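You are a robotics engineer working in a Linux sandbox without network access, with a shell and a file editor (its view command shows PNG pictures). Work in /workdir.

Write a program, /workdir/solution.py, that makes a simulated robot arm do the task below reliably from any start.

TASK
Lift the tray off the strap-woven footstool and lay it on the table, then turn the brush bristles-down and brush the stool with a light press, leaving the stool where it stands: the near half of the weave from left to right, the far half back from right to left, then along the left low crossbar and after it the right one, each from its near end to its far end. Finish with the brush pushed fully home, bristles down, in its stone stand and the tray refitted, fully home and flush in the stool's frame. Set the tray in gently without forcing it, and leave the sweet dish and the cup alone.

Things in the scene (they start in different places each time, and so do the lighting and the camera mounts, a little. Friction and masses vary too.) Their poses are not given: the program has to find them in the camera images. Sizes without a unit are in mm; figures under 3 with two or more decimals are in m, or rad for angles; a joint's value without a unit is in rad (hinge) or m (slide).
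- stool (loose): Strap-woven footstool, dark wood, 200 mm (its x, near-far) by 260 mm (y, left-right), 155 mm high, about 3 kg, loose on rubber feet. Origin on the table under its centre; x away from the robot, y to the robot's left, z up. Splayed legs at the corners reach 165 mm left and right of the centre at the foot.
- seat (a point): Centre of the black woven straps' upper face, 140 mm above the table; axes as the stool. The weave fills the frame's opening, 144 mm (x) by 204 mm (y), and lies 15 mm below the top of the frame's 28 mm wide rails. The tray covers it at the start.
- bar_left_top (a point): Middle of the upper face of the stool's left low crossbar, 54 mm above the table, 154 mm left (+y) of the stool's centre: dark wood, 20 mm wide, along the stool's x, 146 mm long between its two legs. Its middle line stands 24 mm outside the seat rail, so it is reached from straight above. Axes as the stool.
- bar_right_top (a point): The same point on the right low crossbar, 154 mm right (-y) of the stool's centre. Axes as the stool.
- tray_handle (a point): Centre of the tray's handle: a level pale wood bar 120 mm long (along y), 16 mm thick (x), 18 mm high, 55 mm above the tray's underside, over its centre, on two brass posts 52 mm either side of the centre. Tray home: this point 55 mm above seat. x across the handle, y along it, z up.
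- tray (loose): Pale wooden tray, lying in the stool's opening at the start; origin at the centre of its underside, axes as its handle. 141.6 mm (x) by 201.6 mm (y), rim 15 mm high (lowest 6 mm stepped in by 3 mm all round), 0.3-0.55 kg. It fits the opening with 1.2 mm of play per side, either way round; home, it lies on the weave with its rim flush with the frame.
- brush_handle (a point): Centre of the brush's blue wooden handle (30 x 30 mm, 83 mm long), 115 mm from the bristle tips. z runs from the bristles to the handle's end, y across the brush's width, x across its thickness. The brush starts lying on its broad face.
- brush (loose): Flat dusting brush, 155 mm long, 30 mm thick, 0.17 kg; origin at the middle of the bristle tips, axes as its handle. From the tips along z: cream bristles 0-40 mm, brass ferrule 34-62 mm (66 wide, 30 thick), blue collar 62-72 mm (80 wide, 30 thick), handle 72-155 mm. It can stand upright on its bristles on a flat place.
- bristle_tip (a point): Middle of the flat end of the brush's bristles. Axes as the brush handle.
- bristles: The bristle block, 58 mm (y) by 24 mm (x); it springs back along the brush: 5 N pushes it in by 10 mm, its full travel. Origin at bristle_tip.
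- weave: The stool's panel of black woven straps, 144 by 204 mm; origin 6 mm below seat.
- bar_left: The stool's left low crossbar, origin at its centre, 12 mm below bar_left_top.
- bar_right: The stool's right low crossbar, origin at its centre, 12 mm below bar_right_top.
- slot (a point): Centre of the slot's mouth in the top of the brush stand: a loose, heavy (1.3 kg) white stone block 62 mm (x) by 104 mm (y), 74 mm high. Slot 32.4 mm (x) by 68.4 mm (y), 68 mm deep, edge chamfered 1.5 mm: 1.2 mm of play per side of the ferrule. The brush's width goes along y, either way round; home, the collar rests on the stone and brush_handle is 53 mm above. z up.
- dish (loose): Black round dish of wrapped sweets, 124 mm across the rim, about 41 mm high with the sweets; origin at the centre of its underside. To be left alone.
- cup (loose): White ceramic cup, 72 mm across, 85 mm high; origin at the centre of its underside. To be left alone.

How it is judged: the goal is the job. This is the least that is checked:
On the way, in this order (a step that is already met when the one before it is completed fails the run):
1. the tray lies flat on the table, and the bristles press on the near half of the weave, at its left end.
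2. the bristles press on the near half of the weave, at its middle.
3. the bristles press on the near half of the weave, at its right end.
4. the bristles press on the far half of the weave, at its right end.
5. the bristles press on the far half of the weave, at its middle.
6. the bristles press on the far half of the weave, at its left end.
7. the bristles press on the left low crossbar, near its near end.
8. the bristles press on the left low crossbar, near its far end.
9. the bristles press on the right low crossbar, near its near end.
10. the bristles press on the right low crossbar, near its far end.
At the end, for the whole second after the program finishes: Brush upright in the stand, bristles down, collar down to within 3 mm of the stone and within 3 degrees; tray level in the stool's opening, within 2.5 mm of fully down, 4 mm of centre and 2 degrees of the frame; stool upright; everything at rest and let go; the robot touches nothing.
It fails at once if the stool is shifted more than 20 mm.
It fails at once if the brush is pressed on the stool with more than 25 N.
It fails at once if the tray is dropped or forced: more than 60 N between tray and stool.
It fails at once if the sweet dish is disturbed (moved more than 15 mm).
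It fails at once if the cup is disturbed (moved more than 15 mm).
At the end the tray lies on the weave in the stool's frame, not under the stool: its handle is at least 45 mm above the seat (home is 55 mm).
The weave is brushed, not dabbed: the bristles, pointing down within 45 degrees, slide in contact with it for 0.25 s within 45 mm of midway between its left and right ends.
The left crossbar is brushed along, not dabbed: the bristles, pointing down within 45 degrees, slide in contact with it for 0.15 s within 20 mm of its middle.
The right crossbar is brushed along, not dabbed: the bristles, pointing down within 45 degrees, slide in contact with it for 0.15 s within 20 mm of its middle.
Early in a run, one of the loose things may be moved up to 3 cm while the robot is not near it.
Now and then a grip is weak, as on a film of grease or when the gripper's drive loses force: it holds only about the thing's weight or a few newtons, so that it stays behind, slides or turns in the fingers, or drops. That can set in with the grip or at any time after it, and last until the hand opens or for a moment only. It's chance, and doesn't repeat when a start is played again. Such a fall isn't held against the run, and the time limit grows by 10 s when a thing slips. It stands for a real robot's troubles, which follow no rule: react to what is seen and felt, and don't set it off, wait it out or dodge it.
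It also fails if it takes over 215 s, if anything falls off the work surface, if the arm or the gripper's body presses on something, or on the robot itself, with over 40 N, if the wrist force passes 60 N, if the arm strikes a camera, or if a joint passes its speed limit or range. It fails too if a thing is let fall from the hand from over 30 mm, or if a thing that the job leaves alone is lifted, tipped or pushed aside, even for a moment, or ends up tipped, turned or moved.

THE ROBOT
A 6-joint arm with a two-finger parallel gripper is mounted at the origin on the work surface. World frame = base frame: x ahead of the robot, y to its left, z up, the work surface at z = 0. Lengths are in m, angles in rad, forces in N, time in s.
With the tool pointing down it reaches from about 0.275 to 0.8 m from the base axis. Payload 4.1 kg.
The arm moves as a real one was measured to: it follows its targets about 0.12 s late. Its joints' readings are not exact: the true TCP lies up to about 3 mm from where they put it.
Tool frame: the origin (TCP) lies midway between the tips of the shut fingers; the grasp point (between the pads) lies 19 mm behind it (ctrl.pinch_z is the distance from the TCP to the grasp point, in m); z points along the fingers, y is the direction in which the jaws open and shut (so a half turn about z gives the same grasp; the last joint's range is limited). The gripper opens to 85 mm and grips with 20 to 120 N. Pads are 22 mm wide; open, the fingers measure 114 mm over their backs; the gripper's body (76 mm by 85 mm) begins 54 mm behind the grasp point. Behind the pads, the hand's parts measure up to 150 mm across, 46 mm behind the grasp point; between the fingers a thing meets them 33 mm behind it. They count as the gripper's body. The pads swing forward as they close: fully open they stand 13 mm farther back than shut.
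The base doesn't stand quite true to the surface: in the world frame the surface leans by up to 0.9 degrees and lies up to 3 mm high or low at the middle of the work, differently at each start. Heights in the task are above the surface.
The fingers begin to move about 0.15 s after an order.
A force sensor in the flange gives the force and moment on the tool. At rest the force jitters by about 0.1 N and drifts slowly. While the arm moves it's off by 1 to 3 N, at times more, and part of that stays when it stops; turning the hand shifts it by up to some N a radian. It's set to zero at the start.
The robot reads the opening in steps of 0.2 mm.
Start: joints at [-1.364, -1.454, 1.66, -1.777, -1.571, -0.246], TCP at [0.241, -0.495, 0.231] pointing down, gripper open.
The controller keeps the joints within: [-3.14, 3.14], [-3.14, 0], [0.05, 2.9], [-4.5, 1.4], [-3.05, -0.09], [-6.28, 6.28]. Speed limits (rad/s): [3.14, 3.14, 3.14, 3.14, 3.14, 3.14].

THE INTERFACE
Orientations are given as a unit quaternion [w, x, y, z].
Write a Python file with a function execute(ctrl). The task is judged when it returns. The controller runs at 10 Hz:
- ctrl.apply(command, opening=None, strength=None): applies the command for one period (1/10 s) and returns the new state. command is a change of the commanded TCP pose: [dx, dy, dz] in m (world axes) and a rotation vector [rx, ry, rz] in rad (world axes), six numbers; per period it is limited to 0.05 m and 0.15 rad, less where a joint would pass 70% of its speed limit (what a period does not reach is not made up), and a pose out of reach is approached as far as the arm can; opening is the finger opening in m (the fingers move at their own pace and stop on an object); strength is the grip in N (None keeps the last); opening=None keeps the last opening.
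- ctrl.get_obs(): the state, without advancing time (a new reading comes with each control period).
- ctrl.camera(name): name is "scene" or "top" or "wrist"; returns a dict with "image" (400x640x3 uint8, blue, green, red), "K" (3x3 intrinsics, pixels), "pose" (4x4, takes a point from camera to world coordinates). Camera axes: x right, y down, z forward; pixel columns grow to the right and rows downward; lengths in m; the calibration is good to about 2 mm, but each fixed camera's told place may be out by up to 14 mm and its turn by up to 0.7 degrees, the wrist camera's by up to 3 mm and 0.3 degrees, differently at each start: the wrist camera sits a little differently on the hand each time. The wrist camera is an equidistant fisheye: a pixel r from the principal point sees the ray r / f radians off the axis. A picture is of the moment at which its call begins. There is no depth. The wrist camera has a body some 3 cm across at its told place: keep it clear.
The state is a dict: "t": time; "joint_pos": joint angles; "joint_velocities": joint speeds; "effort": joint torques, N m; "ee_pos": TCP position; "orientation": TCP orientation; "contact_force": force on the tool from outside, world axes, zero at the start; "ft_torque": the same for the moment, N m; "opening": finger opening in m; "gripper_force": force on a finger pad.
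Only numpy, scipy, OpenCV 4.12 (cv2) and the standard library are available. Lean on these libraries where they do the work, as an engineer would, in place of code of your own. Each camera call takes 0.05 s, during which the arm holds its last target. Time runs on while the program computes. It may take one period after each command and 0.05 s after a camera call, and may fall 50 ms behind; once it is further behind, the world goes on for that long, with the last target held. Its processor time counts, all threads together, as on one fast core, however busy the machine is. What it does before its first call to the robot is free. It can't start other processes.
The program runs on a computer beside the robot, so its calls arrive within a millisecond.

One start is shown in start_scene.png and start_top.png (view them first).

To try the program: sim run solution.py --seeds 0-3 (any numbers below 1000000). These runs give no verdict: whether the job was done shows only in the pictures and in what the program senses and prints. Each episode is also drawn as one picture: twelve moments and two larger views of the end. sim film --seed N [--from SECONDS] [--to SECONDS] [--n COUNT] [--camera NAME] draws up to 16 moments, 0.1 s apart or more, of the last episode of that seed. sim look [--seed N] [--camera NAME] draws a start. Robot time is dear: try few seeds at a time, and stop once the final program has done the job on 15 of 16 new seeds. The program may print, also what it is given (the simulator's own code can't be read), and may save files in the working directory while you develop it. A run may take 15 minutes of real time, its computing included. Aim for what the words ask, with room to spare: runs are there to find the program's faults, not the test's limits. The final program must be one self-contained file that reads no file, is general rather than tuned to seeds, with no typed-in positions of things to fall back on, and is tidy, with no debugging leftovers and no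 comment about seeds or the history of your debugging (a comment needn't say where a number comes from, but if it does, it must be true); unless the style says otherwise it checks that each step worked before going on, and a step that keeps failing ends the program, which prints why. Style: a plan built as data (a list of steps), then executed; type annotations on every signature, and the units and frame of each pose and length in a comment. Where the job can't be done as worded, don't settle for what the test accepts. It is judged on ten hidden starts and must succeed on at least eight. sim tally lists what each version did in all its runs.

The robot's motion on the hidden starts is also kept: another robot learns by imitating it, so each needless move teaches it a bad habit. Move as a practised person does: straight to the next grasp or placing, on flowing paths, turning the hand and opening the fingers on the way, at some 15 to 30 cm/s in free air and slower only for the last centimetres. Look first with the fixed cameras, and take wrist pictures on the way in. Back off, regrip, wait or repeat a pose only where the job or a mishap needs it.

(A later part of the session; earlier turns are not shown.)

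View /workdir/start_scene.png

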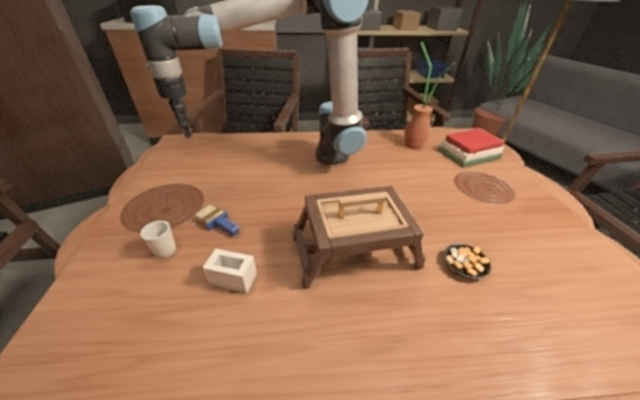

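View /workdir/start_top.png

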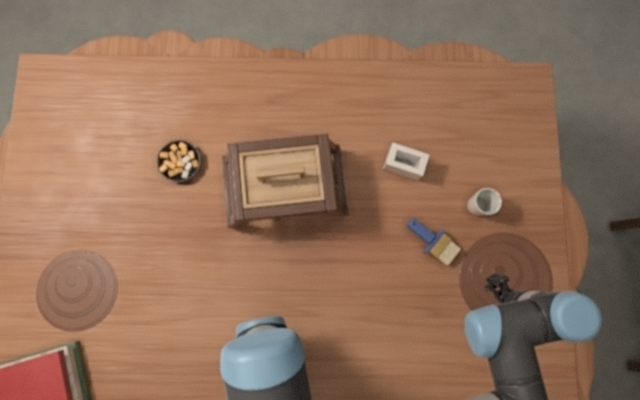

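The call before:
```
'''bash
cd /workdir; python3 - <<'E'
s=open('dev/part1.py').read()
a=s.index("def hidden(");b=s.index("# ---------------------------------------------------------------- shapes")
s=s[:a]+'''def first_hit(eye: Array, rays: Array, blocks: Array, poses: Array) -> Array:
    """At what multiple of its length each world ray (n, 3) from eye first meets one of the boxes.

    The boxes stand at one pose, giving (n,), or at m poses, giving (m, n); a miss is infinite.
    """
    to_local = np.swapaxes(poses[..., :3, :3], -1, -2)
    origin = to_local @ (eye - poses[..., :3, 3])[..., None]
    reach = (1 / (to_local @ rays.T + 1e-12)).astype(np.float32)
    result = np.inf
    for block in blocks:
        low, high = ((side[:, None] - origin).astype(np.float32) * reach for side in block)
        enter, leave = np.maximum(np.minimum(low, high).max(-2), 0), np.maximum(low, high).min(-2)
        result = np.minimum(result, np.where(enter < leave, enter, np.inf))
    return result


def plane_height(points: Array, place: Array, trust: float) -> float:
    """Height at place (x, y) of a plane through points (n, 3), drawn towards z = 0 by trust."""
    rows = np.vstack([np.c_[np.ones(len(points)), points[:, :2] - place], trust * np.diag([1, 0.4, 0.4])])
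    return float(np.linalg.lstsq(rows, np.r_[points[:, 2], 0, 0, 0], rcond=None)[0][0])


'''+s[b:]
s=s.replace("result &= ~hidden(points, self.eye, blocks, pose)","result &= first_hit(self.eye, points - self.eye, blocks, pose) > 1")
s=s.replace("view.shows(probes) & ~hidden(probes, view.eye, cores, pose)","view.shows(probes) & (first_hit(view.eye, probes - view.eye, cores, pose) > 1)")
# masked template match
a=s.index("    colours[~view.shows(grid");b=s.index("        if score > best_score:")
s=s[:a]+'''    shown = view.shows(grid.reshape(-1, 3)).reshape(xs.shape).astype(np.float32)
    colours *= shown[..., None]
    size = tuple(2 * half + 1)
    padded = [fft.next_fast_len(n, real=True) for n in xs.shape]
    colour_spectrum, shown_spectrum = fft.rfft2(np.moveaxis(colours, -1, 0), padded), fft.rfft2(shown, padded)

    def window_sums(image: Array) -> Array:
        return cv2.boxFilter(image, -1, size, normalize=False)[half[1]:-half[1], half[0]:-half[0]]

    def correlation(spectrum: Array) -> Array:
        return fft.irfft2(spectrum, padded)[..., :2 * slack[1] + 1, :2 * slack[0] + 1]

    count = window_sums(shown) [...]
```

```text
[552.9 -24.4   1.2] [-14.04   0.     0.  ]
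      [553.3 -23.4   1.3] [-13.94   0.     0.09] 86 0.65
14 (0, 0) True 0.028
      [554.8   4.3   1.2] [-15.26  -0.     0.01] 49 0.58
14 (0, 0.028) False 0.026
      [574.4 -44.8   1.3] [-14.31   0.     0.01] 109 0.21
      [545.5 -27.5   1.2] [-18.28   0.     0.02] 86 0.36
14 (0.02, -0.02) False 0.054
      [553.  -23.7   1.8] [-14.15  -0.02  -0.04] 129 0.79
      [526.8 -17.3   1.6] [-14.2    0.01  -0.07] 106 0.71
15 (0, 0) True 0.075
      [557.1   2.9   2.1] [-14.64  -0.08   0.04] 115 0.53
15 (0, 0.028) False 0.025
      [575.2 -43.7   1. ] [-14.31   0.04   0.04] 163 0.39
      [527.1 -17.4   1.5] [-14.15   0.01  -0.09] 108 0.70
15 (0.02, -0.02) True 0.077
      [551.6 -23.7   1.4] [-14.17  -0.03   0.01] 118 0.79
      [542.3 -21.    1.1] [-4.35  0.01  0.01] 105 0.37
16 (0, 0) True 0.080
      [553.9   3.    2.4] [-13.83  -0.11   0.1 ] 133 0.53
      [540.8 -16.4   1.4] [-3.32 -0.02  0.01] 104 0.22
16 (0, 0.028) False 0.062
      [576.  -44.6   1.2] [-14.61   0.01  -0.  ] 122 0.28
      [543.1 -21.5   1.2] [-2.84  0.02 -0.01] 106 0.31
16 (0.02, -0.02) False 0.065
      [553.7 -24.7   0.7] [-14.2    0.     0.09] 69 0.82
32 (0, 0) True 0.017
      [550.2   2.    1.3] [-14.09  -0.    -0.04] 58 0.57
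32 (0, 0.028) False 0.024
      [573.3 -45.4   0.9] [-13.3    0.     0.04] 77 0.23
32 (0.02, -0.02) False 0.015
      [553.4 -24.6   1. ] [-14.11  -0.01   0.  ] 171 0.70
      [553.4 -24.6   1.1] [-14.17  -0.02   0.01] 165 0.74
33 (0, 0) True 0.062
      [553.5   2.4   0.6] [-14.14   0.01   0.02] 173 0.25
      [546.3 -38.6   1.4] [-17.75  -0.01   0.01] 163 0.17
33 (0, 0.028) False 0.064
      [574.3 -45.8   1.5] [-13.98  -0.01   0.06] 160 0.38
      [552.5 -24.2   1.1] [-14.61  -0.05   0.01] 165 0.68
33 (0.02, -0.02) True 0.060
      [552.8 -24.5   1. ] [-14.26   0.01   0.02] 80 0.73
34 (0, 0) True 0.022
      [552.    2.    0.3] [-14.05   0.     0.01] 85 0.00
34 (0, 0.028) False 0.024
      [573.8 -45.7   1. ] [-14.37   0.01   0.02] 79 0.50
34 (0.02, -0.02) False 0.016
      [553.1 -23.9   0.5] [-14.1   -0.01   0.28] 151 0.74
38 (0, 0) True 0.012
      [557.1   0.8   1.5] [-14.9   -0.05  -0.05] 180 0.10
      [546.2 -40.6   1.2] [-15.5    0.03  -0.04] 138 0.41
38 (0, 0.028) False 0.054
      [574.  -44.1   0.6] [-14.52   0.02   0.02] 134 0.33
38 (0.02, -0.02) False 0.017
      [553.2 -24.    0.7] [-14.48   0.07   0.14] 162 0.67
      [546.3 -44.8   2.1] [-14.7   -0.03  -0.1 ] 180 0.00
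39 (0, 0) True 0.063
      [557.9   3.1   1.3] [-14.95  -0.03  -0.06] 168 0.30
      [545.9 -47.1   1.8] [-14.74   0.    -0.13] 178 0.00
39 (0, 0.028) False 0.066
      [573.8 -44.2   1. ] [-14.49  -0.03   0.03] 163 0.47
      [546.2 -46.8   1.6] [-14.62   0.    -0.08] 178 0.10
39 (0.02, -0.02) False 0.058
28 0.019 ('[ -5.    0.1 113.2] [ -0.09  50.85 179.96]', 0.4)
29 0.018 ('[ -4.8   0.1 113.3] [ -0.08  50.92 179.97]', 0.6)
30 0.020 ('[ -6.1   0.  113.7] [ -0.11  49.41 179.93]', 2.1)
31 0.020 ('[ -5.8   0.1 113.4] [ -0.12  50.12 179.91]', 1.0)
32 0.018 ('[ -5.8  -0.  113.2] [ -0.11  50.45 179.93]', 0.8)
33 0.018 ('[ -4.9   0.  113.5] [ -0.12  50.9  179.91]', 0.5)
34 0.020 ('[ -5.1   0.  113.4] [ -0.09  50.85 179.95]', 0.2)
35 0.014 ('[ -4.9   0.  113.5] [ -0.11  50.98 179.93]', 0.6)
36 0.017 ('[ -4.5   0.1 113.5] [ -0.11  51.36 179.93]', 1.3)
37 0.016 ('[ -4.6   0.1 113.4] [ -0.11  51.33 179.93]', 1.1)
38 0.016 ('[ -4.7   0.1 113.5] [ -0.09  51.3  179.95]', 1.0)
39 0.063 ('[ 10.8   0.  112.1] [ -0.1   52.91 179.94]', 17.8)
40 0.056 None
41 0.066 None
42 0.068 None
43 0.068 ('[ 10.9   0.  116.9] [ -0.08  38.77 179.97]', 40.5)
44 0.061 ('[ 10.8   0.  109.9] [ -0.1   51.78 179.94]', 17.2)
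45 0.063 ('[ 10.4  -0.  114.8] [ -0.07  47.24 179.97]', 22.8)
46 0.072 ('[ 17.1   0.  118.5] [ -0.08  43.13 179.96]', 38.3)
47 0.079 ('[ 14.2   0.  115. ] [ -0.08  44.77 179.96]', 31.5)
48 0.083 ('[ 10.9   0.  117. ] [ -0.08  38.52 179.97]', 41.1)
Traceback (most recent call last):
  File "/workdir/dev/t5.py", line 9, in <module>
    print('%.2f'%(time.process_time()-t),sc.mount_error[:3,3]*1e3,sc.place_errors['top']*1e3,*[(t.pose[:2,3]*1e3).round() for t in sc.things],fmt(sc.brush.pose@S.inv(S.BRUSH.rest)))
                                                                  ^^^^^^^^^^^^^^^
AttributeError: 'Scene' object has no attribute 'place_errors'
```

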